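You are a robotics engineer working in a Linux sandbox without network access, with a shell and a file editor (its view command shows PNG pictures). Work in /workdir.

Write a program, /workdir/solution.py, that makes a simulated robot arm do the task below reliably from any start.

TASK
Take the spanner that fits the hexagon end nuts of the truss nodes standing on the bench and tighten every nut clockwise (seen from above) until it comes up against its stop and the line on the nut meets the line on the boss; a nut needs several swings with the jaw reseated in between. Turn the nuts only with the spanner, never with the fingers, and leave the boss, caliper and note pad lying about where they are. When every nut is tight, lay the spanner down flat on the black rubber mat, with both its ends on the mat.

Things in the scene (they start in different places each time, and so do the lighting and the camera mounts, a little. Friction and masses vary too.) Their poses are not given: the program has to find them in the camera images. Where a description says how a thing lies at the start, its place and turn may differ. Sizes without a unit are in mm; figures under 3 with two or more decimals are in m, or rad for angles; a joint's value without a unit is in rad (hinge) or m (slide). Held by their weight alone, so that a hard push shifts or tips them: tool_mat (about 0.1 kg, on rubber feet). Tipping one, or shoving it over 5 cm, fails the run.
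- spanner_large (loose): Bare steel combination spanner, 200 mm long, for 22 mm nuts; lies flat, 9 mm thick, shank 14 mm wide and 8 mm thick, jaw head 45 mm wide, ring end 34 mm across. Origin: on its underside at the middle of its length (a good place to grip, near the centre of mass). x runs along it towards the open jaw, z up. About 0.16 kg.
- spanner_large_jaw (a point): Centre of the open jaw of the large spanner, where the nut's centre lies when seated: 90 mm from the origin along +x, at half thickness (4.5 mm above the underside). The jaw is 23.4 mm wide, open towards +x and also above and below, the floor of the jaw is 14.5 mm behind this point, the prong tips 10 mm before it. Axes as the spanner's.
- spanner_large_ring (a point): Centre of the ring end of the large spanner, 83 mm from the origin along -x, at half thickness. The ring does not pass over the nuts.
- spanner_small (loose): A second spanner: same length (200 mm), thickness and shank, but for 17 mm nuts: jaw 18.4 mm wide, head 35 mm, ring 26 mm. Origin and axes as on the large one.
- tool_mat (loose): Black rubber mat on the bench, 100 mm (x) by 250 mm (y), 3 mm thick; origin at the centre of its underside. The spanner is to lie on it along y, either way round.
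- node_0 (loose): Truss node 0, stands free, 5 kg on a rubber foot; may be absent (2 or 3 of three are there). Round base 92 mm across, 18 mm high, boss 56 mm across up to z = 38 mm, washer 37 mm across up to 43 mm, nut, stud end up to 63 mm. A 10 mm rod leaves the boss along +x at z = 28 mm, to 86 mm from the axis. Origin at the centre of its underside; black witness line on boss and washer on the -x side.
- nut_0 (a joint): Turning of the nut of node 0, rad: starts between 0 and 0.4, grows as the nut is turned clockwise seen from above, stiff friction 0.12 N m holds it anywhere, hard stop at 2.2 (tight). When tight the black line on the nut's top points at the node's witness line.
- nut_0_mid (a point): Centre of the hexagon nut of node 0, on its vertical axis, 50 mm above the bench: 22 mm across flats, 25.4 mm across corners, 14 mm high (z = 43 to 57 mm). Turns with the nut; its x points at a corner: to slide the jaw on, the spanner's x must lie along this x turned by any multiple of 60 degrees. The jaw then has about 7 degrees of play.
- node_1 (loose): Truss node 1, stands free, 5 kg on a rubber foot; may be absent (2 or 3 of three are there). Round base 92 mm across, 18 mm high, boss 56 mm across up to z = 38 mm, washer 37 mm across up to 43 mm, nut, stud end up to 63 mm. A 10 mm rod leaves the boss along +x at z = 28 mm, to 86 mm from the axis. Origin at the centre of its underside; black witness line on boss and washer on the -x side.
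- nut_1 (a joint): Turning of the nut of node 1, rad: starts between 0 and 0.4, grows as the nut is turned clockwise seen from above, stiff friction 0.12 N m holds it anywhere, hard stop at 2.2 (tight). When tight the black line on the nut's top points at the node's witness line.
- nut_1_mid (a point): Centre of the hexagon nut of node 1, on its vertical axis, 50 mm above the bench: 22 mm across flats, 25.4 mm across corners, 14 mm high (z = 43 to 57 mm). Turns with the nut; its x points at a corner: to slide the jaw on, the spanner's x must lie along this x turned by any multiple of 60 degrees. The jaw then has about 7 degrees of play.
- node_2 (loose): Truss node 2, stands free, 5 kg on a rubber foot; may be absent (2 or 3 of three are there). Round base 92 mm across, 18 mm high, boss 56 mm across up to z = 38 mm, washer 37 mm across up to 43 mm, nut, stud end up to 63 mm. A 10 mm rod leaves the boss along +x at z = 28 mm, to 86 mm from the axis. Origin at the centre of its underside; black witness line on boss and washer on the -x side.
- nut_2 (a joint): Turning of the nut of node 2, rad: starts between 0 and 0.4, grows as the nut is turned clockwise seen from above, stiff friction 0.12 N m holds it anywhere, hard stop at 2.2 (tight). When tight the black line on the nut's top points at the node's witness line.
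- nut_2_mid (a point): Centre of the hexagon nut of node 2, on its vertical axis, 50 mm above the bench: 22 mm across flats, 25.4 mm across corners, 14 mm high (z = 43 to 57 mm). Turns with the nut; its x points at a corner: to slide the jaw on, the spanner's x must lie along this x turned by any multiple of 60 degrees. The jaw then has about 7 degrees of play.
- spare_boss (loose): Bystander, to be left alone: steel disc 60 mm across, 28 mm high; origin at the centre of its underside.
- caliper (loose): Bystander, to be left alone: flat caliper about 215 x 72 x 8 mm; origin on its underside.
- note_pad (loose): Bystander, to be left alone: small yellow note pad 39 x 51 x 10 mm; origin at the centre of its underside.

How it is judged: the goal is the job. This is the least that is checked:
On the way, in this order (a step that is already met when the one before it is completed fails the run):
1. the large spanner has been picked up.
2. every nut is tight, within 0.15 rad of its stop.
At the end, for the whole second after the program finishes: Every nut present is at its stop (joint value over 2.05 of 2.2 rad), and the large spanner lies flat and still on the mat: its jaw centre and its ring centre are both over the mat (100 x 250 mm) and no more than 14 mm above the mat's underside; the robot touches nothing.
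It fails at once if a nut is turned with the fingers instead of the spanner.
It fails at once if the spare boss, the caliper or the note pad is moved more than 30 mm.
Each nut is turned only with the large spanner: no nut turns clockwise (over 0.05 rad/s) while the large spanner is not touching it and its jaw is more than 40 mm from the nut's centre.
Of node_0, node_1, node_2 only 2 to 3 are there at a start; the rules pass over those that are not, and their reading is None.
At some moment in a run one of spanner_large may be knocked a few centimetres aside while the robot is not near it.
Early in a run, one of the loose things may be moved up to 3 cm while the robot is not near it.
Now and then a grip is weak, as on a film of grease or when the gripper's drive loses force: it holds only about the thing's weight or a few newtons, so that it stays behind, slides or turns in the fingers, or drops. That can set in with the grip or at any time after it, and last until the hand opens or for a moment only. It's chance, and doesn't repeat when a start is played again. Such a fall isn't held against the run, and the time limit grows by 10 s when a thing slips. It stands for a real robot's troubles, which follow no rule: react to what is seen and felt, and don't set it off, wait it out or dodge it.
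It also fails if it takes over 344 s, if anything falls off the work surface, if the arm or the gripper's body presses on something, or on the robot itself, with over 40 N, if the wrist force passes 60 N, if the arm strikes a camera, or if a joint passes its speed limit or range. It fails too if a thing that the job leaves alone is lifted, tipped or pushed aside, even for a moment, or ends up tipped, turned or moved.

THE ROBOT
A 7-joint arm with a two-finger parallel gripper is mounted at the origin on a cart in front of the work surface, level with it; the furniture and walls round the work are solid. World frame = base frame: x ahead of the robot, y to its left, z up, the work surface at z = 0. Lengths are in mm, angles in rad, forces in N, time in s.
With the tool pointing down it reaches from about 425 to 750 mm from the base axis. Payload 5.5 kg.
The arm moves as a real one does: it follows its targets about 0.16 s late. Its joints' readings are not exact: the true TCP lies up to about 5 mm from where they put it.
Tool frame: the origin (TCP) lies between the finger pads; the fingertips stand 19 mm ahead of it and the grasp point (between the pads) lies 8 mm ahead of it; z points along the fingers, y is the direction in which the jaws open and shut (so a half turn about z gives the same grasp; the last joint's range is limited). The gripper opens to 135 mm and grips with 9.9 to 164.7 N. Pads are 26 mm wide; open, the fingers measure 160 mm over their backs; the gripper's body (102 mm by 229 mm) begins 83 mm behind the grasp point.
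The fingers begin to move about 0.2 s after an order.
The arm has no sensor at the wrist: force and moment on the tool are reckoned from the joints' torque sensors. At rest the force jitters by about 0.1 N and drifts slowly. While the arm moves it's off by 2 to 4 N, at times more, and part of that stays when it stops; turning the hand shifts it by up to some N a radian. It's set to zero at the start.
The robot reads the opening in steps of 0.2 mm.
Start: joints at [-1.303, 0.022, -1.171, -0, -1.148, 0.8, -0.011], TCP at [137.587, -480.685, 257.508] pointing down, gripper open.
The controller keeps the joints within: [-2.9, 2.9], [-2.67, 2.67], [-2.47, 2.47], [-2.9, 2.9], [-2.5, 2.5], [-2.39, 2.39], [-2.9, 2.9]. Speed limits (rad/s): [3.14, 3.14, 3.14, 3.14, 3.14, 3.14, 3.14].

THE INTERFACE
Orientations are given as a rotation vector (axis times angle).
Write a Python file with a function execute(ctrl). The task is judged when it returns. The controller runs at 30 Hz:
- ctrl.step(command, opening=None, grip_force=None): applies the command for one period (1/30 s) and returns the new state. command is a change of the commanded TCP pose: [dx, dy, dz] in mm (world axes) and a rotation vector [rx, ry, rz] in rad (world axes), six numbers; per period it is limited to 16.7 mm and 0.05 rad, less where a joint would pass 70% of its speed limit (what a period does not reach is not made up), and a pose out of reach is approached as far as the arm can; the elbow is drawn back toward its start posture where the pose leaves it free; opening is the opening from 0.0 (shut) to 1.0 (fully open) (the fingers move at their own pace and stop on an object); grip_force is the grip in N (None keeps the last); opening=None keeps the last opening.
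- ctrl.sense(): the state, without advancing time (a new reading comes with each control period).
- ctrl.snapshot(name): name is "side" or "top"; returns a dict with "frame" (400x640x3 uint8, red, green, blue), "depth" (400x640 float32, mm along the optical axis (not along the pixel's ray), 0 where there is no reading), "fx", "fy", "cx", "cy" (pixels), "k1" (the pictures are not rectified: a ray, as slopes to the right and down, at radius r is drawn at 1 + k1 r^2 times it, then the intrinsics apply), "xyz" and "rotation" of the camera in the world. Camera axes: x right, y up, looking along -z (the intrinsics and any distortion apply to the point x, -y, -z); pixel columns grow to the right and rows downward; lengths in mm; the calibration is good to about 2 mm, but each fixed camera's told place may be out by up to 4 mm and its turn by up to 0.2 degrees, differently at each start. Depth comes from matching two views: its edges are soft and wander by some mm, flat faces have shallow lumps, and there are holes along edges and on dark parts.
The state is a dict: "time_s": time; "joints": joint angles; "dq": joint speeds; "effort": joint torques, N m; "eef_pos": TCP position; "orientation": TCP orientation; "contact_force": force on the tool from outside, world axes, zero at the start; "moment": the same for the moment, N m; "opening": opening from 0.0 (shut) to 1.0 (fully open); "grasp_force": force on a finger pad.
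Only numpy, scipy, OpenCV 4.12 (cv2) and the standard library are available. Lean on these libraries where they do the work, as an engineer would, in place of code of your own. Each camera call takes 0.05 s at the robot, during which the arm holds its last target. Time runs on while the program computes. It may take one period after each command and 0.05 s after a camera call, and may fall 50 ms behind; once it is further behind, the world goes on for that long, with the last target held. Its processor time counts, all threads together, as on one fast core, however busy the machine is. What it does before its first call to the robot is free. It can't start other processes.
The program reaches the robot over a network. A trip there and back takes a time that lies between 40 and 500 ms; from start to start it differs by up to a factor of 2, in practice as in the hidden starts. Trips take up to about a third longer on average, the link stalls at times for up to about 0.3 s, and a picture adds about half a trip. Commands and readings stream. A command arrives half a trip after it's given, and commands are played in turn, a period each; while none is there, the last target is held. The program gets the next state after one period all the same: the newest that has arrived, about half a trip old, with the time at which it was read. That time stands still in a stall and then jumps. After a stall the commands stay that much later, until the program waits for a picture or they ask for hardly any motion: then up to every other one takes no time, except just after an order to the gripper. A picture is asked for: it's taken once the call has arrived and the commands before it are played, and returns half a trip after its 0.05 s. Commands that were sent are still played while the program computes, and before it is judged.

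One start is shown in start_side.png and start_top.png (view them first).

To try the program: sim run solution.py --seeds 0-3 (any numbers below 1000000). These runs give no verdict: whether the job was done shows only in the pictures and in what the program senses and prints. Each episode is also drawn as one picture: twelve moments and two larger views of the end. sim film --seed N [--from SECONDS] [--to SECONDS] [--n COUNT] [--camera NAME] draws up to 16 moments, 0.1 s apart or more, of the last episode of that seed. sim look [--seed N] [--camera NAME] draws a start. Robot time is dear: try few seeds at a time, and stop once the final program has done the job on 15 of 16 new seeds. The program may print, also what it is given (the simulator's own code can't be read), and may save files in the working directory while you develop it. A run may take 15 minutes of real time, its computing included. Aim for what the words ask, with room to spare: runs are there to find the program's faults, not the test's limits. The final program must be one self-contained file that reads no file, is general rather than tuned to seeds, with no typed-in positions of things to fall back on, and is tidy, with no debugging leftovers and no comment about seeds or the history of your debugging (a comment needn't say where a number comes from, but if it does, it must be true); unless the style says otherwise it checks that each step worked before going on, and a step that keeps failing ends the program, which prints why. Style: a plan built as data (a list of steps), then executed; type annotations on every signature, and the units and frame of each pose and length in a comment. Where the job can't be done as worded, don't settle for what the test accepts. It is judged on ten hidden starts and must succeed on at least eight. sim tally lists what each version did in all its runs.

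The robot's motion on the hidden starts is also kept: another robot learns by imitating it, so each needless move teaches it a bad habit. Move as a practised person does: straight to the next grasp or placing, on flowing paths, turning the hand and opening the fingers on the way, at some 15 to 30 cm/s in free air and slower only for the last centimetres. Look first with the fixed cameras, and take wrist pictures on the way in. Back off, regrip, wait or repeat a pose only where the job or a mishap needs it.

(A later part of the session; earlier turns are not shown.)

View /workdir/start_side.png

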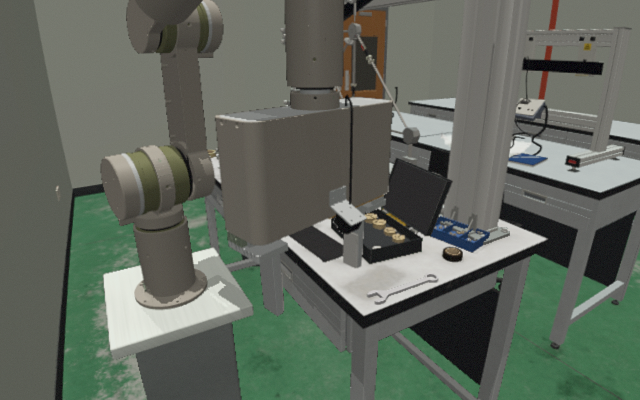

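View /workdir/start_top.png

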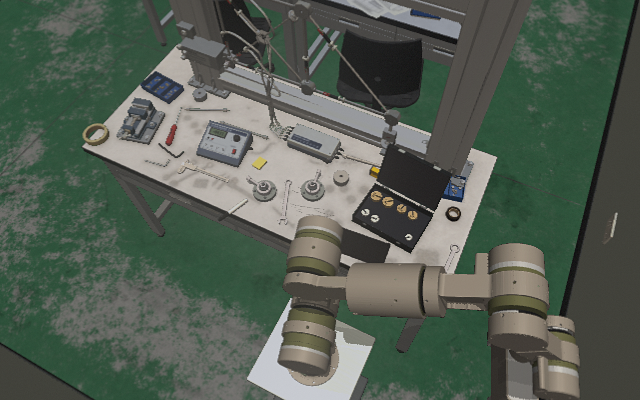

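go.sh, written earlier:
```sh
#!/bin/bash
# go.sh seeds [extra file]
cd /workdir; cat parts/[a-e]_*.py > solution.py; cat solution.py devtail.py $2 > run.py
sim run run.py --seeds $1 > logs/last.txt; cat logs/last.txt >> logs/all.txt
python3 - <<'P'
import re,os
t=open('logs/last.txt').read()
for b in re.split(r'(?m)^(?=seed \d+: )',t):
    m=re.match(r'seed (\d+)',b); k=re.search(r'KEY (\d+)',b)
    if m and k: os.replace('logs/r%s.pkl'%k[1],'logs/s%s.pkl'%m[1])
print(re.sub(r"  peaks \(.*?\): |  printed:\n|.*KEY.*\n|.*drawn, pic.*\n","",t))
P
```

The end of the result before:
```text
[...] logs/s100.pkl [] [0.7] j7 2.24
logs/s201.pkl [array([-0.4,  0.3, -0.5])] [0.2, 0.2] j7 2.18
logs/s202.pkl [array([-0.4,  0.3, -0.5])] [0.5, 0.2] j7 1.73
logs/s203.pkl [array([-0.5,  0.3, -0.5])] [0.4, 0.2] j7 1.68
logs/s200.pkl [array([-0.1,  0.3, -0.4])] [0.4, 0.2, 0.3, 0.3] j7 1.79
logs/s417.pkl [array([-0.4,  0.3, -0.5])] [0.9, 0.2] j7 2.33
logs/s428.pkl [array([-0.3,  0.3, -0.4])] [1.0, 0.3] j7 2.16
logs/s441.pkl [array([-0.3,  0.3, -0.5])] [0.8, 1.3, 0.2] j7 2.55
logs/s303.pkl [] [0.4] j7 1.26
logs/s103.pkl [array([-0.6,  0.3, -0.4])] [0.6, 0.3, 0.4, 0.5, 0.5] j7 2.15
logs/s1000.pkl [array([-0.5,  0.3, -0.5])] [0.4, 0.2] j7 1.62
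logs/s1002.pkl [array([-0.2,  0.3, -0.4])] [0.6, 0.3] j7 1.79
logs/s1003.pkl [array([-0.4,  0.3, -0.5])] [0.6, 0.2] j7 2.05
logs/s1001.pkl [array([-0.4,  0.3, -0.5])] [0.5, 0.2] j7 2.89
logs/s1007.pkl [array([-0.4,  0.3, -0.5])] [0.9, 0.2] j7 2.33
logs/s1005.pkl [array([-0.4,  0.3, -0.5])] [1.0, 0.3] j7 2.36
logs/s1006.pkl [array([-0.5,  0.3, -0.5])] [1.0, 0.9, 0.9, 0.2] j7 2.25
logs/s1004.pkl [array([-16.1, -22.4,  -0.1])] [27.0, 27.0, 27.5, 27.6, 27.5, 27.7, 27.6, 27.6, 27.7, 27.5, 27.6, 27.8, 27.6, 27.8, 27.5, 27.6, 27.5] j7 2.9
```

```bash
cd /workdir; cat > e1.py <<'E'
from ed import sub
sub('d_arm.py',
'''    heading: float  # rad, world
    force: Array''','''    heading: float  # rad, world
    orientation: Rotation  # of the tool frame in the world
    force: Array''',
'''        state = ctrl.sense()
        self.readings = [self.decode(state)]
        self.tcp, self.heading = self.now.tcp, self.now.heading  # commanded; mm and rad, world
        self.pitch = 0.0  # rad, commanded
        self.orientation = Rotation.from_rotvec(state["orientation"])
''','''        self.readings = [self.decode(ctrl.sense())]
        self.tcp, self.heading = self.now.tcp, self.now.heading  # commanded; mm and rad, world
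        self.pitch = 0.0  # rad, commanded
        self.orientation = self.now.orientation  # commanded, world
''',
'''        tcp = np.array(state["eef_pos"], float)
        back = -Rotation.from_rotvec(state["orientation"]).as_matrix()[:, 0]
''','''        tcp, orientation = np.array(state["eef_pos"], float), Rotation.from_rotvec(state["orientation"])
        back = -orientation.as_matrix()[:, 0]
''',
'float(heading), np.array(state["contact_force"]','float(heading), orientation, np.array(state["contact_force"]',
'''        pose = np.r_[self.tcp, self.heading, self.pitch]
        wanted =''','''        bearing = np.arctan2(tcp[1], tcp[0])
        heading = bearing + np.clip(heading - bearing, -WRIST_RANGE, WRIST_RANGE)
        pose = np.r_[self.tcp, self.heading, self.pitch]
        wanted =''',
'''        orientation = Rotation.from_euler("xyz", [np.pi, -pose[4], pose[3] + np.pi])
        change = np.r_[pose[:3] - self.tcp, (orientation * self.orientation.inv()).as_rotvec()]
        reading = self.decode(self.ctrl.step(change, self.width / STROKE, self.grip))
        self.tcp, self.heading, self.pitch, self.orientation = pose[:3], pose[3], pose[4], orientation
''','''        turn = (Rotation.from_euler("xyz", [np.pi, -pose[4], pose[3] + np.pi]) * self.orientation.inv()).as_rotvec()
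        turn /= max(1.0, np.linalg.norm(turn) / MAX_TURN)
        reading = self.decode(self.ctrl.step(np.r_[pose[:3] - self.tcp, turn], self.width / STROKE, self.grip))
        self.tcp, self.heading, self.pitch = pose[:3], pose[3], pose[4]
        self.orientation = Rotation.from_rotvec(turn) * self.orientation
''',
'''    def lower(self, z''','''    def arrive(self, within: float, touching: Callable[[], bool] = lambda: False) -> None:
        """Wait until the hand is within a distance (mm) of its commanded place, unless it touches something first.

        If it comes to rest further off in free air, the controller has left out part of a move, which is made up.
        """
        def there() -> bool:
            return np.linalg.norm(self.now.tcp - self.tcp) < within or touching()

        if self.hold(there, 1.5):
            return
        if np.ptp([r.tcp for r in self.readings[-8:]], axis=0).max() < 1 and np.linalg.norm(self.force()) < 12:
            wanted = Leg(self.tcp, self.heading, NEAR_SPEED, self.pitch)
            self.tcp, self.heading, self.orientation = self.now.tcp, self.now.heading, self.now.orientation
            self.glide([wanted])
            self.hold(there, 1.5)

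    def lower(self, z''')
sub('e_job.py',
'arm.hold(lambda: np.linalg.norm(arm.now.tcp - tcp) < 25, 1.5)','arm.arrive(25)',
'arm.hold(lambda: arm.now.tcp[2] < arm.tcp[2] + 5 or arm.now.squeeze > 0.3, 1.5)','arm.arrive(5, lambda: arm.now.squeeze > 0.3)',
'arm.hold(lambda: arm.now.tcp[2] < arm.tcp[2] + 5, 1.5)','arm.arrive(5)',
'arm.hold(lambda: np.linalg.norm(arm.now.tcp - arm.tcp) < 8, 1.5)','arm.arrive(8)')
E
PYTHONPATH=. python3 e1.py; cat x_err.py; sed -i "s/not in('glide','hold')/not in('glide','hold','arrive')/g" devtail.py
cat > x_drift.py <<'E'
_n=[0]
def HOOK(s,cmd,op,gf):
    if s.job.arm.needed is not None:
        _n[0]+=1
        if 50<_n[0]<=54: cmd=np.array(cmd)*0
    return cmd,op,gf
E
./go.sh 1004 | grep -v 'travel\|seat h\|swing to'; cp logs/s1004.pkl logs/s1004a.pkl; ./go.sh 1001 x_drift.py | grep -v 'travel\|swing to'; OMP_NUM_THREADS=1 python3 t42.py | tail -3; python3 chk.py 1004 1001
```

View /workdir/pics/a.png

```text
_w=Job.work; _mp=make_plan
def make_plan(job): return _mp(job)[:2]
def work(self,node):
    if not hasattr(self,'inj'):
        self.inj=1; h=plan_swings(self.terrain,node.pose,node.turn,self.arm.heading)[0].start
        node.felt=node.pose.xy+turned(ERR[:2],h); self.lever+=ERR[2]; print('   INJECT',ERR)
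    _w(self,node)
Job.work=work
seed 1004: ran (77.04 s, 5.56 s of it while the program computed)
{'wrist_N': 19.67, 'joint_speed': 0.56}
    1.4 s, survey the bench: done
       9.0-14.1 grasp gz 18.4 al 0 at [ 501. -240.   18.] h 135
    14.1 s, pick up the large spanner: done
    33.9 s, tighten nut 1 of 3: done
    50.1 s, tighten nut 2 of 3: done
    66.4 s, tighten nut 3 of 3: done
    72.0 s, lay the spanner on the mat: done
    END 72.0 offset [1.1 6.9] parallax [-1.3  1.1]
1 run

seed 1001: ran (195.18 s, 7.69 s of it while the program computed)
{'wrist_N': 26.03, 'joint_speed': 0.56}
    1.4 s, survey the bench: done
       9.2-14.0 grasp gz 18.3 al 0 at [485. 329.  18.] h 195
    14.0 s, pick up the large spanner: done
    20.1 s, tighten nut 1 of 3: the jaw did not find the nut
       26.3-29.6 grasp gz 18.2 al 0 at [430.  32.  21.] h 98
       38.4-43.3 seat h 73 resid [-1.  7.]
       46.2-46.5 seat h 44 resid [-2.4 12.5]
    49.9 s, tighten nut 1 of 3: the jaw did not stay on the nut
       56.7-60.0 grasp gz 18.2 al -15 at [431.  17.  21.] h 98
    63.0 s, tighten nut 1 of 3: the jaw did not find the nut
       69.2-72.5 grasp gz 18.3 al 15 at [425.  48.  21.] h 98
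       81.4-86.0 seat h 73 resid [-0.3  4.3]
       88.9-89.2 seat h 44 resid [-1.6  8.3]
    92.6 s, tighten nut 1 of 3: the jaw did not stay on the nut
       99.1-102.5 grasp gz 18.2 al 0 at [432.  33.  21.] h 98
       105.6-110.3 seat h 73 resid [-0.7  7.2]
       113.2-113.5 seat h 44 resid [-1.2 12.9]
    113.5 s: the nut met the right prong; reseating
    115.3 s, tighten nut 1 of 3: the jaw did not find the nut
       121.7-125.1 grasp gz 18.2 al 0 at [430.  32.  21.] h 98
       133.8-138.3 seat h 73 resid [-1.2  7.8]
       141.2-141.5 seat h 44 resid [-1.5 13.4]
    141.5 s: the nut met the right prong; reseating
    143.2 s, tighten nut 1 of 3: the jaw did not find the nut
       149.2-152.6 grasp gz 18.2 al -15 at [431.  18.  21.] h 98
    161.1 s, tighten nut 1 of 3: the jaw did not find the nut
       167.1-170.5 grasp gz 18.2 al 15 at [425.  48.  21.] h 98
    183.5 s, tighten nut 1 of 3: the jaw did not find the nut
    Giving up: could not tighten nut 1 of 3 in 8 attempts.
    END 190.0 offset [0. 0.] parallax [-0.  10.1]
1 run

logs/s1004.pkl [array([-0.4,  0.2, -0.5])] [0.3, 0.2] j7 2.81
logs/s1004a.pkl [array([-0.4,  0.2, -0.5])] [0.3, 0.2] j7 2.81
logs/s1001.pkl [array([-1.8, -0.2, -0.4])] [0.5, 1.0, 0.8, 1.0, 0.9, 1.0, 0.9, 1.0, 0.8, 1.0, 0.8, 1.0, 0.8, 1.0, 0.9, 1.0] j7 2.81
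```

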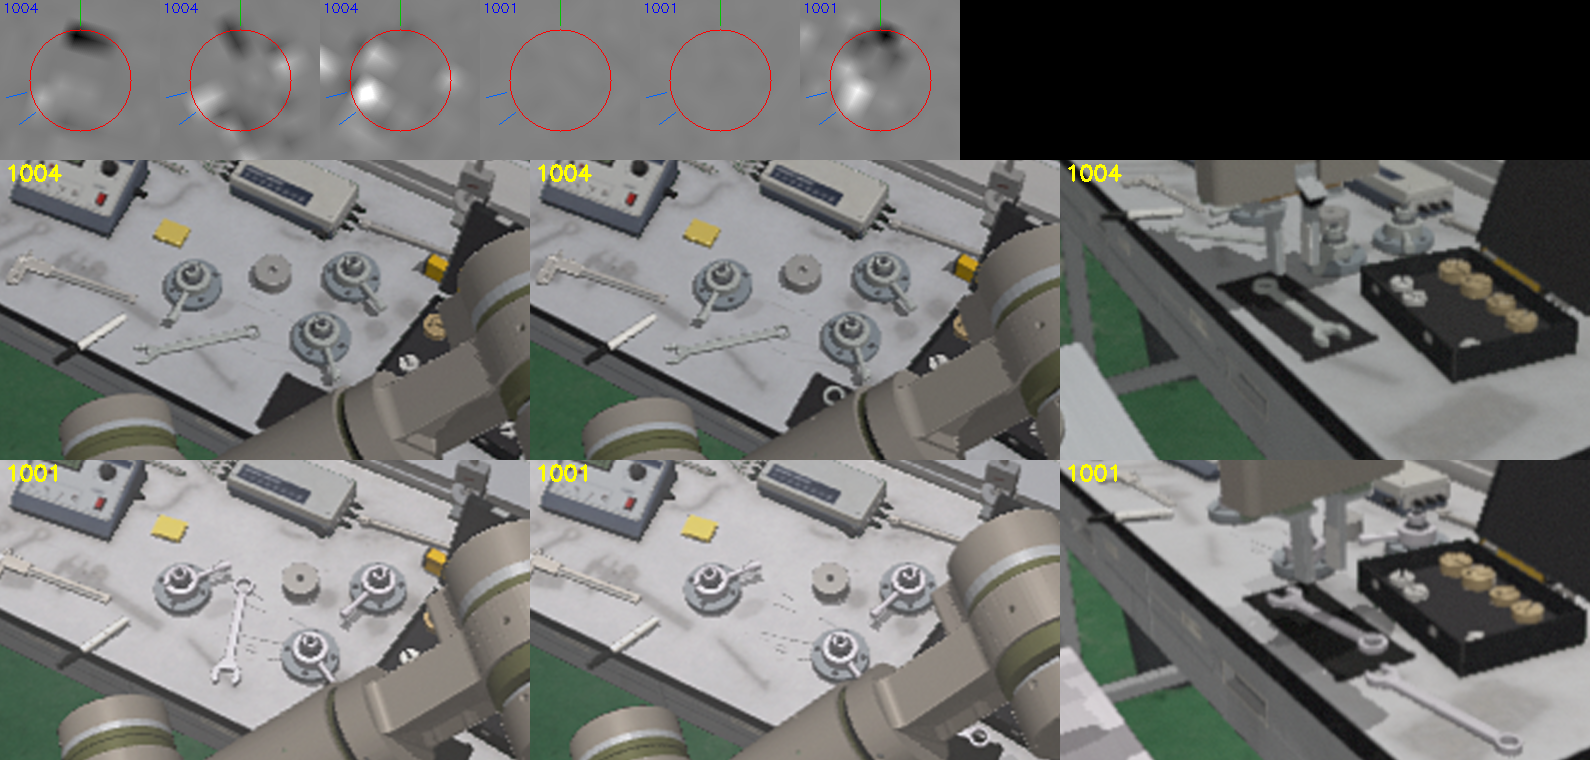

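```bash
cd /workdir; cat > e1.py <<'E'
from ed import sub
sub('d_arm.py',
'''            return np.linalg.norm(self.now.tcp - self.tcp) < within or touching()
''','''            off = np.r_[self.now.tcp - self.tcp, JAW * (self.now.heading - self.heading)]
            return np.linalg.norm(off) < within or touching()
''','of its commanded place, unless','of its commanded pose, unless')
E
PYTHONPATH=. python3 e1.py;  ./go.sh 1001 x_drift.py | grep -v 'travel\|swing to'; cat x_more.py; python3 chk.py 1001
```

```bash
cd /workdir; cat > t43.py <<'E'
import pickle,glob,sys
exec(''.join(open(f).read() for f in sorted(glob.glob('parts/[a-e]_*.py'))))
rows=[]
for s in sys.argv[1:]:
    log,pics,nodes=pickle.load(open('logs/s%s.pkl'%s,'rb'))
    for cam in ('top',):
      P=[View(p[3]) for p in pics if p[0]==cam and p[2]=='go_to_lookout']
      r=[]
      for xy,h,seen in nodes:
        for a in (P[0],P[-1]):
            X,Y=np.meshgrid(np.arange(33,-33,-.25),np.arange(33,-33,-.25),indexing='ij')
            w=seen+turned(np.dstack([X,Y]),h+np.pi)
            im=cv2.remap(a.shot['frame'][...,::-1].copy(),a.pixels(np.dstack([w,X*0+57])),None,cv2.INTER_CUBIC)
            cv2.line(im,(132,0),(132,25),(0,200,0)); r.append(im)
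      while len(r)<6: r.append(r[0]*0)
      rows.append(np.hstack(r))
cv2.imwrite('pics/b.png',np.vstack(rows))
E
python3 t43.py 1004 1001
```

View /workdir/pics/b.png

```text
seed 1001: ran (80.66 s, 5.13 s of it while the program computed)
{'wrist_N': 23.65, 'joint_speed': 0.42}
    1.4 s, survey the bench: done
       9.1-13.8 grasp gz 18.3 al 0 at [485. 329.  18.] h 195
    13.8 s, pick up the large spanner: done
       19.6-23.1 seat h 73 resid [2.1 4.1]
       24.6-24.9 seat h 44 resid [1.7 3.5]
       29.2-31.5 seat h 76 resid [1. 0.]
    35.0 s, tighten nut 1 of 3: done
       37.7-40.0 seat h -30 resid [ 1.5 -0.4]
       43.3-45.4 seat h 11 resid [ 1.  -0.8]
       50.2-52.2 seat h 11 resid [1.4 0.1]
    55.1 s, tighten nut 2 of 3: done
       58.0-60.2 seat h 49 resid [0.5 0.6]
       64.8-67.5 seat h 49 resid [0.6 0.4]
    70.9 s, tighten nut 3 of 3: done
    76.2 s, lay the spanner on the mat: done
    END 76.2 offset [-2.5  4.8] parallax [-0.  10.1]
1 run

_ld=Job.lay_down
def lay_down(self):
    self.pick_up(); self.go_to_lookout()
    for n in self.nodes: n.tight=False; n.turn=NUT_STOP-FLAT; self.tighten(n)
    self.go_to_lookout()
Job.lay_down=lay_down; POST=False
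```

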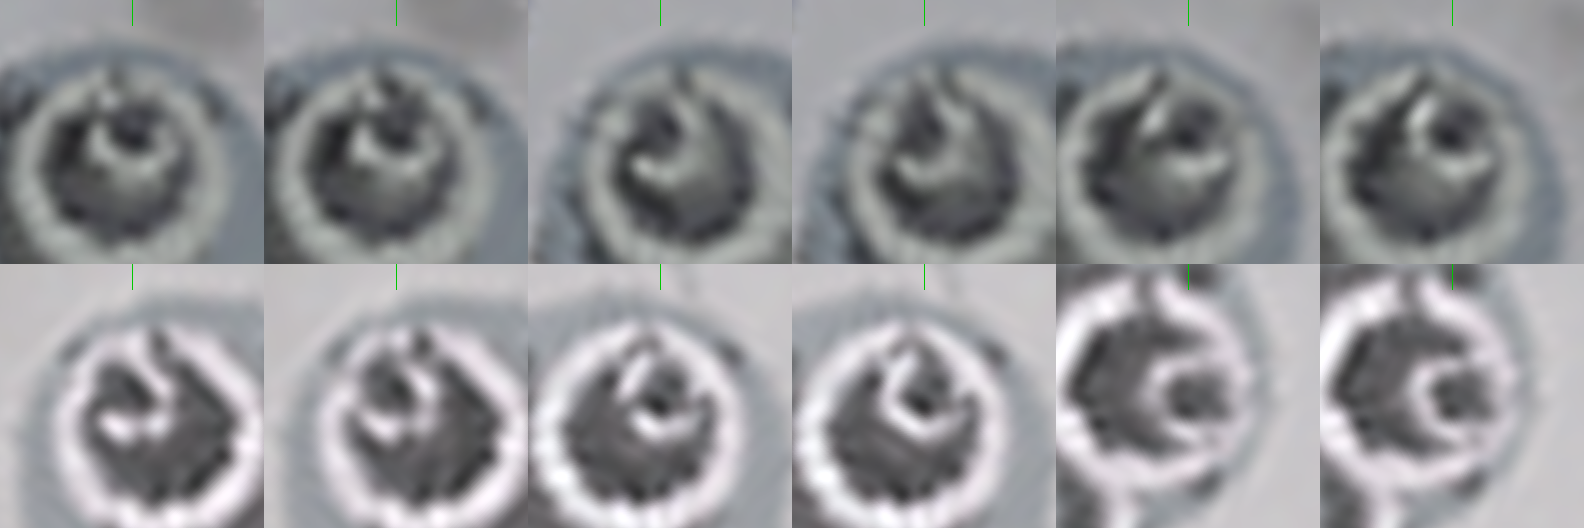

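```bash
cd /workdir; cat t18.py; ls looks | head -3; ls looks | wc -l; ls d3 | head -3
```

```text
import pickle,glob,sys,time,os
from multiprocessing import Pool
exec(''.join(open(f).read() for f in sorted(glob.glob('parts/[a-e]_*.py'))))
def load(f):
    d=pickle.load(open(f,'rb'))
    return [View(c) for c in d['look']] if isinstance(d,dict) else [View(p[3]) for p in d[1][:2]]
def one(f):
    P=load(f); t0=time.process_time(); big=find_large_spanner(P) or find_large_spanner(P,18); t1=time.process_time();  N=[n[0] for n in find_nodes(P)]; m=find_mat(P[1]); T=Terrain(P,N)
    sw=[len(plan_swings(T,n,.2,0)) for n in N]
    im=cv2.resize(P[0].shot['frame'][...,::-1].copy(),None,fx=2,fy=2,interpolation=cv2.INTER_CUBIC); v=P[0]
    for sh,p in [(NODE[:1]+ROD[1:],n) for n in N]+([(LARGE,big.per_view[0])] if big else [])+([(MAT,m)] if m else []):
        for pr in sh:
            px=v.pixels(np.insert(p.xy+turned(pr.outlines[0],p.heading),2,pr.top,-1)); cv2.polylines(im,[np.round((px+.5)*2-.5).astype(np.int32)],True,(0,0,255),1)
    c=(v.pixels(np.array([[540,170,0.]]))[0]*2); o=cv2.getRectSubPix(im,(480,300),tuple(map(float,c))); cv2.putText(o,os.path.basename(f)[1:-4],(5,20),0,.7,(0,255,255),2)
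    return '%s %s %.1fs nodes %s sw %s mat %s %s'%(os.path.basename(f)[1:-4],'ok ' if big else 'BAD',t1-t0,len(N),sw,m and round(m.score),big and '(%d,%d %.2f %.2f) %s dh %.2f'%(*big.per_view[1].xy,big.score,big.largeness,(big.per_view[1].xy-big.per_view[0].xy).round(),big.per_view[1].heading-big.per_view[0].heading)),o
if __name__=='__main__':
    F=sorted(glob.glob(sys.argv[1]))
    R=Pool(4).map(one,F); print('\n'.join(r[0] for r in R))
    for k in range(0,len(R),24):
        out=([r[1] for r in R[k:k+24]]+[0*R[0][1]]*24)[:24]; cv2.imwrite('pics/v%d.png'%(k//24),np.vstack([np.hstack(out[i:i+4]) for i in range(0,24,4)]))
s0.pkl
s1.pkl
s10.pkl
106
s00.pkl
s01.pkl
s02.pkl
```

```bash
cd /workdir; export OMP_NUM_THREADS=1; cat > t44.py <<'E'
from t18 import *
def one(f):
    P=load(f); big=find_large_spanner(P) or find_large_spanner(P,18); N=[n[0] for n in find_nodes(P)]; m=find_mat(P[1]); T=Terrain(P,N)
    s=max(big.per_view,key=lambda p:p.score); sw=[plan_swings(T,n,.2,0) for n in N]
    hs=[(n,h) for n,w in zip(N,sw) for k in w for h in (k.start,k.end)]
    r=[np.linalg.norm(n.xy-(90+g)*unit(h)) for n,h in hs for g in (0,40)]; ob=[abs(off_bearing(n.xy-90*unit(h),h)) for n,h in hs]
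    al=plan_grasp(T,s,0,42)
    return (os.path.basename(f)[1:-4],*np.round([off_bearing(s.xy,s.heading),np.linalg.norm(s.xy),np.linalg.norm(s.xy+BESIDE),np.linalg.norm(m.xy),min(r),max(r),max(ob),max(map(len,sw)),*al,min(swing_room(T,n,h) for n,h in hs)],2).tolist())
if __name__=='__main__':
    R=Pool(4).map(one,sorted(glob.glob('looks/s???.pkl')))
    for k,name in enumerate('off r rbeside rmat rmin rmax obmax nsw along width room'.split(),1):
        S=sorted(R,key=lambda r:r[k]); print(name,[(r[0],r[k]) for r in S[:4]],[(r[0],r[k]) for r in S[-5:]])
E
python3 t44.py
```

```text
off [('415', -3.14), ('414', -2.99), ('438', -2.91), ('313', -2.84)] [('321', 2.19), ('327', 2.34), ('328', 2.54), ('424', 2.67), ('333', 3.01)]
r [('305', 433.16), ('404', 434.57), ('324', 437.46), ('439', 443.15)] [('403', 621.24), ('445', 623.54), ('319', 636.04), ('327', 646.08), ('444', 659.33)]
rbeside [('446', 394.19), ('423', 394.57), ('412', 395.33), ('442', 396.56)] [('444', 549.72), ('427', 549.98), ('441', 555.37), ('313', 572.4), ('318', 585.18)]
rmat [('413', 412.51), ('332', 413.04), ('308', 416.45), ('337', 417.23)] [('302', 441.59), ('315', 442.14), ('406', 443.64), ('439', 448.44), ('305', 448.83)]
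rmin [('421', 397.48), ('336', 398.57), ('438', 401.61), ('413', 402.74)] [('439', 545.89), ('424', 548.33), ('400', 555.74), ('418', 567.17), ('441', 572.02)]
rmax [('404', 505.39), ('201', 553.65), ('444', 555.15), ('321', 562.21)] [('325', 722.0), ('324', 723.83), ('424', 724.03), ('418', 724.2), ('304', 725.05)]
obmax [('314', 0.86), ('412', 0.89), ('409', 0.91), ('444', 0.97)] [('413', 2.08), ('408', 2.15), ('319', 2.4), ('335', 2.42), ('308', 2.53)]
nsw [('101', 2.0), ('103', 2.0), ('200', 2.0), ('201', 2.0)] [('303', 3.0), ('313', 3.0), ('318', 3.0), ('428', 3.0), ('441', 3.0)]
along [('414', -30.0), ('200', -15.0), ('314', -15.0), ('416', -15.0)] [('445', 0.0), ('446', 0.0), ('447', 0.0), ('408', 15.0), ('330', 30.0)]
width [('445', 32.0), ('100', 42.0), ('101', 42.0), ('103', 42.0)] [('442', 42.0), ('443', 42.0), ('444', 42.0), ('446', 42.0), ('447', 42.0)]
room [('307', 6.27), ('420', 7.4), ('424', 7.4), ('436', 7.4)] [('423', 43.6), ('427', 43.6), ('429', 43.6), ('435', 43.6), ('447', 43.6)]
```

```bash
cd /workdir; export OMP_NUM_THREADS=1; ./go.sh 415,414,308,330 | grep -v 'travel\|seat h\|swing to'; python3 t42.py | tail -4; python3 chk.py 415 414 308 330
```

View /workdir/pics/a.png

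```text
seed 415: ran (57.93 s, 5.41 s of it while the program computed)
{'wrist_N': 18.02, 'joint_speed': 0.42}
    1.4 s, survey the bench: done
       7.9-12.4 grasp gz 18.3 al 0 at [ 482. -236.   18.] h -187
    12.4 s, pick up the large spanner: done
    31.5 s, tighten nut 1 of 2: done
    47.2 s, tighten nut 2 of 2: done
    53.5 s, lay the spanner on the mat: done
    END 53.5 offset [-1.8 -1.2] parallax [-6.1  0.8]
seed 414: ran (87.88 s, 14.82 s of it while the program computed)
{'wrist_N': 20.72, 'joint_speed': 0.48}
    1.4 s, survey the bench: done
    15.8 s, pick up the large spanner: the fingers closed to 10.3 mm, not on the shank
       28.9-41.0 grasp gz 18.4 al 0 at [380. 211.  18.] h -131
    41.0 s, pick up the large spanner: done
    61.7 s, tighten nut 1 of 2: done
    77.5 s, tighten nut 2 of 2: done
    83.2 s, lay the spanner on the mat: done
    END 83.2 offset [-1.1  2. ] parallax [-8.3 -1.1]
seed 308: ran (94.62 s, 5.62 s of it while the program computed)
{'wrist_N': 35.58, 'joint_speed': 0.43}
    1.4 s, survey the bench: done
       7.6-12.9 grasp gz 18.3 al 0 at [ 502. -233.   18.] h -182
    12.9 s, pick up the large spanner: done
    24.1 s: the nut met the left prong; reseating
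    51.0 s, tighten nut 1 of 3: done
    67.8 s, tighten nut 2 of 3: done
    83.6 s, tighten nut 3 of 3: done
    89.9 s, lay the spanner on the mat: done
    END 89.9 offset [-1.1  2.5] parallax [-3.1 -3.9]
seed 330: ran (80.48 s, 5.73 s of it while the program computed)
{'wrist_N': 21.49, 'joint_speed': 0.45}
    1.4 s, survey the bench: done
       7.9-13.2 grasp gz 18.4 al 30 at [445. 293.  18.] h -125
    13.2 s, pick up the large spanner: done
    14.1 s, tighten nut 1 of 3: the grip gave way (8 N at 13.8 mm)
       14.5-15.2 grasp gz 18.4 al 30 at [445. 293.  18.] h -125
    37.5 s, tighten nut 1 of 3: done
    53.7 s, tighten nut 2 of 3: done
    70.1 s, tighten nut 3 of 3: done
    75.6 s, lay the spanner on the mat: done
    END 75.6 offset [-4.8 -1.5] parallax [ 2.6 -0.3]
4 run

logs/s415.pkl [array([-0.4,  0.3, -0.6])] [1.0, 0.2] j7 2.79
logs/s414.pkl [array([-0.4,  0.3, -0.5])] [0.3, 1.5, 0.3] j7 2.79
logs/s330.pkl [array([-0.4,  0.3, -0.4])] [0.3, 0.2] j7 2.75
logs/s308.pkl [array([-0.3,  0.4, -0.5])] [0.5, 0.2] j7 2.73
```

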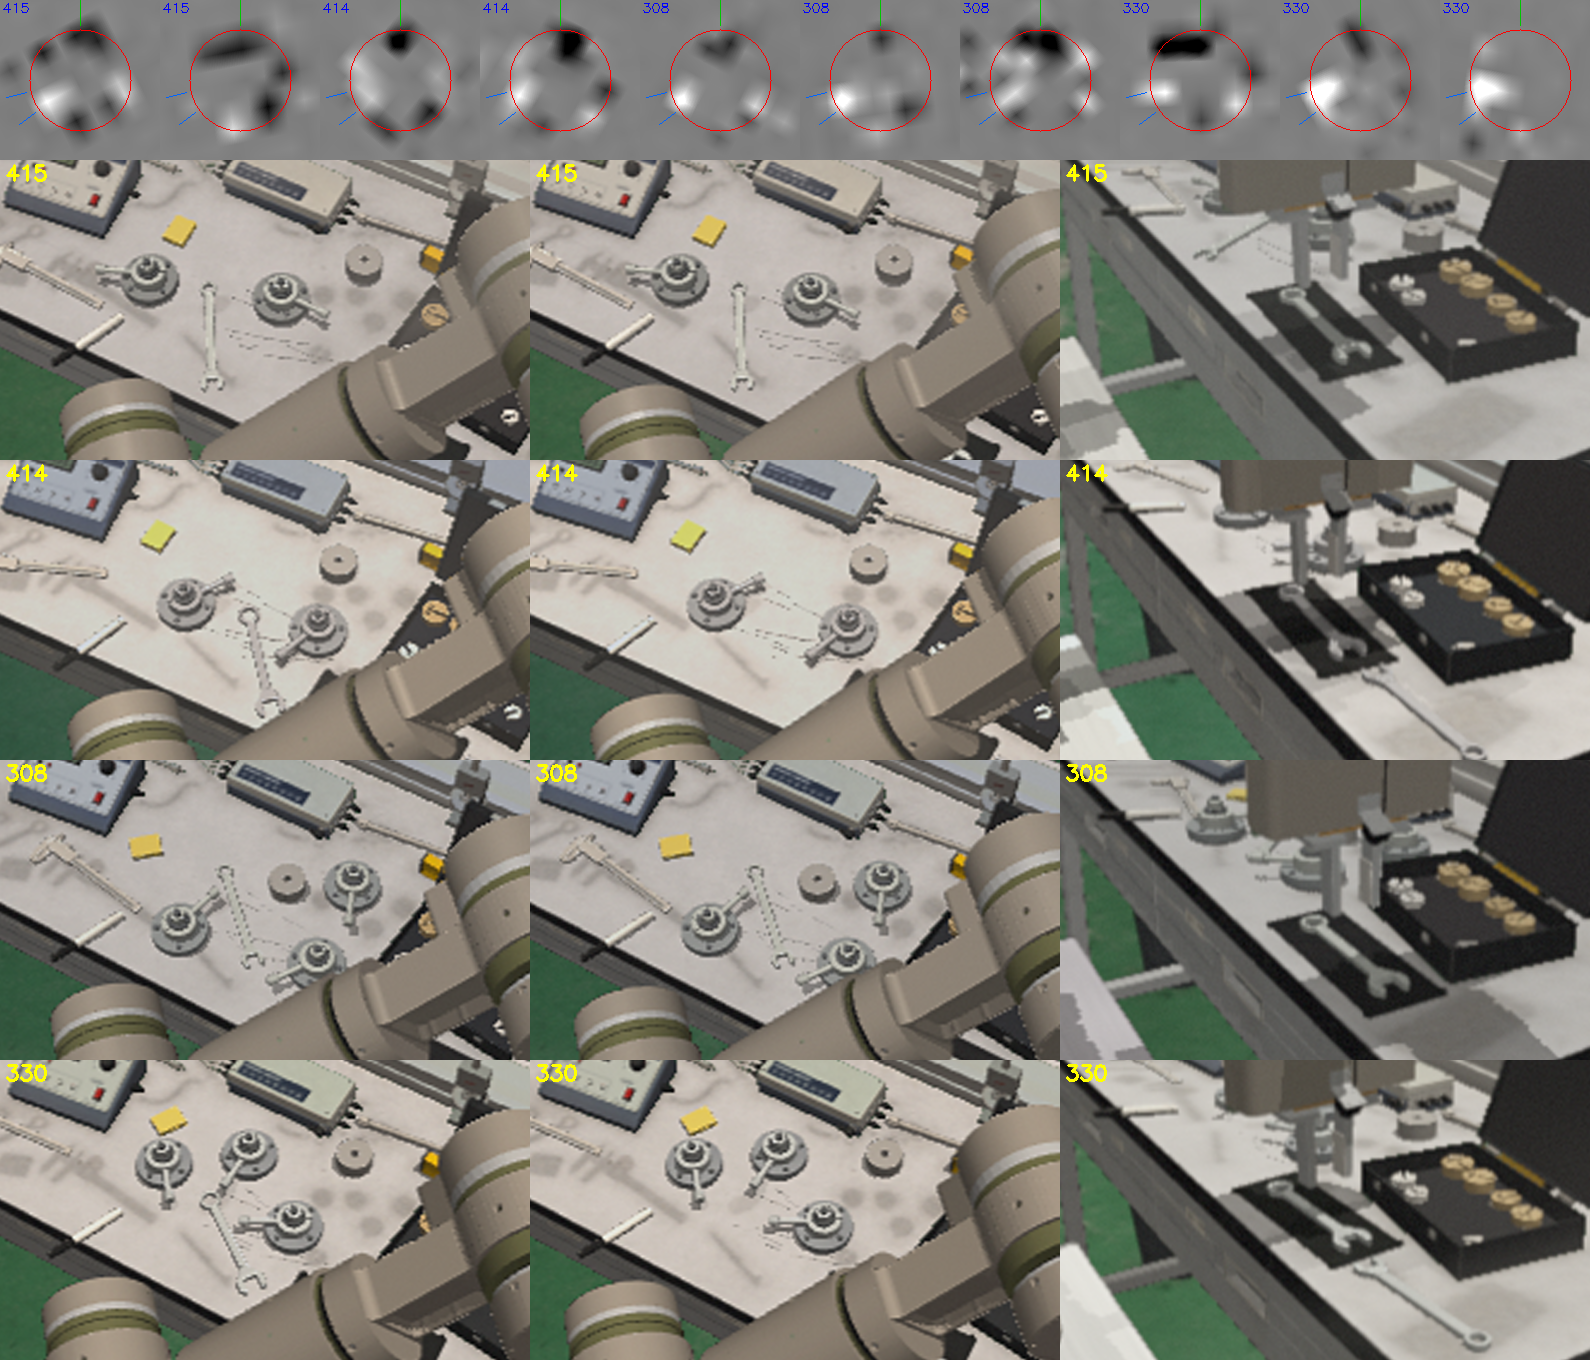

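```bash
cd /workdir; export OMP_NUM_THREADS=1; python3 t43.py 330 415; grep -A22 "^seed 308" logs/last.txt | cut -c1-150; cat > t45.py <<'E'
import pickle,glob,sys
exec(''.join(open(f).read() for f in sorted(glob.glob('parts/[a-e]_*.py'))))
log,pics,nodes=pickle.load(open('logs/s414.pkl','rb'))
def crop(i,c,z=4,sz=(400,330)):
    shot=pics[i][3]; v=View(shot); im=cv2.resize(shot['frame'][...,::-1].copy(),None,fx=z,fy=z,interpolation=cv2.INTER_CUBIC)
    c=v.pixels(np.array([c]))[0]*z; o=cv2.getRectSubPix(im,sz,tuple(map(float,c))); cv2.putText(o,'%d %s %.1f %s'%(i,pics[i][0],pics[i][1],pics[i][2]),(5,20),0,.6,(0,255,255),2); return o
a=np.vstack([np.hstack([crop(i+k,[440,230,0.]) for i in (0,2,4,6)]) for k in (0,1)])
b=cv2.imread('pics/b.png'); cv2.imwrite('pics/b.png',np.vstack([b,a[:,:b.shape[1]]]))
E
python3 t45.py; python3 pl.py logs/s414.pkl 8 42
```

View /workdir/pics/b.png

```text
seed 308: ran (94.62 s, 5.62 s of it while the program computed)
  peaks (forces smoothed over 0.04 s; joint_speed as a share of its limit): {'wrist_N': 35.58, 'joint_speed': 0.43}
  printed:
    1.4 s, survey the bench: done
       7.6-12.9 grasp gz 18.3 al 0 at [ 502. -233.   18.] h -182
    12.9 s, pick up the large spanner: done
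       17.8-22.1 seat h 10 resid [-9.3 -3.8]
       23.8-24.1 seat h -22 resid [-3.9 -2.3]
          travel -7.0
    24.1 s: the nut met the left prong; reseating
       25.6-29.5 seat h 10 resid [-5.9 -1.3]
       31.2-31.5 seat h -19 resid [-1.2 -1.1]
          travel -2.2
          travel -4.9
       29.5-33.8 swing to -61 L 75.4>82.0 dC [5. 0.]
       35.9-38.3 seat h 9 resid [ 1.7 -0.1]
          travel -4.3
       38.3-40.9 swing to -66 L 82.0>83.1 dC [-0.5 -0.5]
       44.7-47.4 seat h 15 resid [1.9 0.6]
          travel -3.5
       47.4-50.2 swing to -66 L 83.1>83.3 dC [-1.1 -0.6]
    51.0 s, tighten nut 1 of 3: done
       54.3-57.2 seat h 38 resid [0.8 0.1]
--
seed 308 drawn, picture: /workdir/pics/film_199_308.png
seed 330 drawn, picture: /workdir/pics/film_199_330.png
seed 414 drawn, picture: /workdir/pics/film_199_414.png
seed 415 drawn, picture: /workdir/pics/film_199_415.png
4 run
close_in@8.0 grasp@11.4 lower@13.3 grasp@14.7 let_go@15.3 go_to_lookout@15.9 close_in@26.9 grasp@30.2 lower@31.5 grasp@40.2 work@41.5
```

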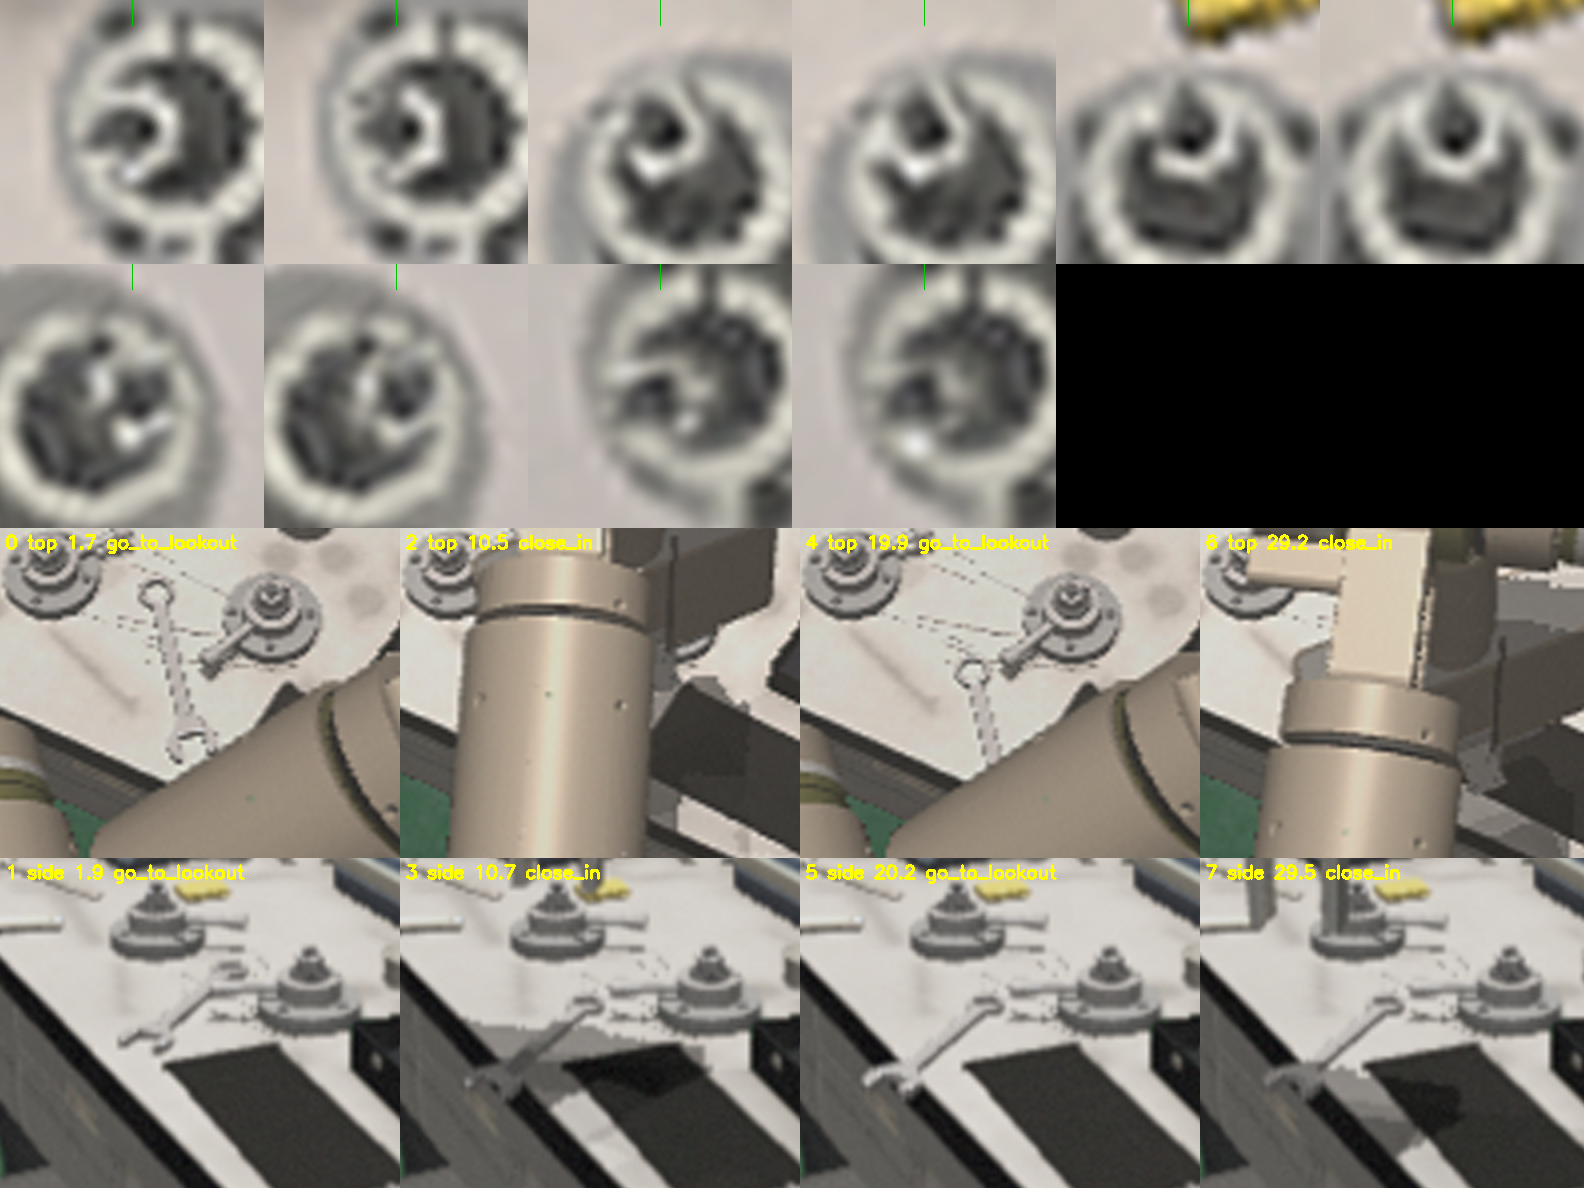

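```bash
cd /workdir; export OMP_NUM_THREADS=1; python3 -m pyflakes solution.py; awk 'length>120' solution.py; md5sum solution.py; ./go.sh 1008-1011 | grep -v 'travel\|seat h\|swing to'; python3 chk.py 1008 1009 1010 1011
```

View /workdir/pics/a.png

```text
cf173f038fb688a0a3f2a88ae17adaed  solution.py
seed 1008: ran (61.0 s, 5.54 s of it while the program computed)
{'wrist_N': 20.62, 'joint_speed': 0.42}
    1.4 s, survey the bench: done
       7.5-12.6 grasp gz 18.3 al 0 at [538. 261.  18.] h -135
    12.6 s, pick up the large spanner: done
    a node has moved by 12 mm
    34.2 s, tighten nut 1 of 2: done
    a node has moved by 13 mm
    50.8 s, tighten nut 2 of 2: done
    56.2 s, lay the spanner on the mat: done
    END 56.2 offset [-3.1  3.2] parallax [-5.8 -2.7]
seed 1009: ran (217.65 s, 7.97 s of it while the program computed)
{'wrist_N': 17.48, 'joint_speed': 0.55}
    1.4 s, survey the bench: done
       8.1-13.4 grasp gz 18.2 al 0 at [ 415. -119.   18.] h 82
    13.4 s, pick up the large spanner: done
    32.5 s, tighten nut 1 of 3: done
    39.3 s, tighten nut 2 of 3: the jaw did not find the nut
       45.7-49.6 grasp gz 18.3 al 0 at [421. 124.  21.] h 88
    63.0 s, tighten nut 2 of 3: the jaw did not find the nut
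       69.2-73.2 grasp gz 18.3 al -15 at [419. 104.  21.] h 87
    86.6 s, tighten nut 2 of 3: the jaw did not find the nut
       92.8-96.9 grasp gz 18.3 al 15 at [420. 134.  21.] h 86
    111.1 s, tighten nut 2 of 3: the jaw did not find the nut
       117.3-121.2 grasp gz 18.3 al 0 at [420. 118.  21.] h 87
    134.7 s, tighten nut 2 of 3: the jaw did not find the nut
       140.9-144.8 grasp gz 18.3 al 0 at [419. 118.  21.] h 87
    158.5 s, tighten nut 2 of 3: the jaw did not find the nut
       165.0-169.1 grasp gz 18.3 al -15 at [418. 104.  21.] h 87
    182.3 s, tighten nut 2 of 3: the jaw did not find the nut
       188.6-192.6 grasp gz 18.3 al 15 at [420. 133.  21.] h 87
    205.9 s, tighten nut 2 of 3: the jaw did not find the nut
    Giving up: could not tighten nut 2 of 3 in 8 attempts.
    END 212.1 offset [-3.3  2.3] parallax [2.  1.5]
seed 1010: ran (78.15 s, 5.76 s of it while the program computed)
{'wrist_N': 30.04, 'joint_speed': 0.42}
    1.4 s, survey the bench: done
       8.0-14.3 grasp gz 18.0 al 0 at [ 429. -198.   18.] h 86
    14.3 s, pick up the large spanner: done
    14.9 s, tighten nut 1 of 3: the grip gave way (6 N at 13.8 mm)
       15.4-16.1 grasp gz 18.2 al 0 at [ 429. -198.   18.] h 86
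    35.2 s, tighten nut 1 of 3: done
    51.5 s, tighten nut 2 of 3: done
    66.7 s, tighten nut 3 of 3: done
    73.3 s, lay the spanner on the mat: done
    END 73.3 offset [ 0.7 -2.4] parallax [0.2 7.2]
seed 1011: ran (72.54 s, 5.55 s of it while the program computed)
{'wrist_N': 20.89, 'joint_speed': 0.45}
    1.4 s, survey the bench: done
       7.7-12.6 grasp gz 18.3 al 0 at [434. 274.  18.] h 88
    12.6 s, pick up the large spanner: done
    31.1 s, tighten nut 1 of 3: done
    46.2 s, tighten nut 2 of 3: done
    62.7 s, tighten nut 3 of 3: done
    67.8 s, lay the spanner on the mat: done
    END 67.8 offset [-6.3  3.6] parallax [-6.6 -5.1]
4 run
```

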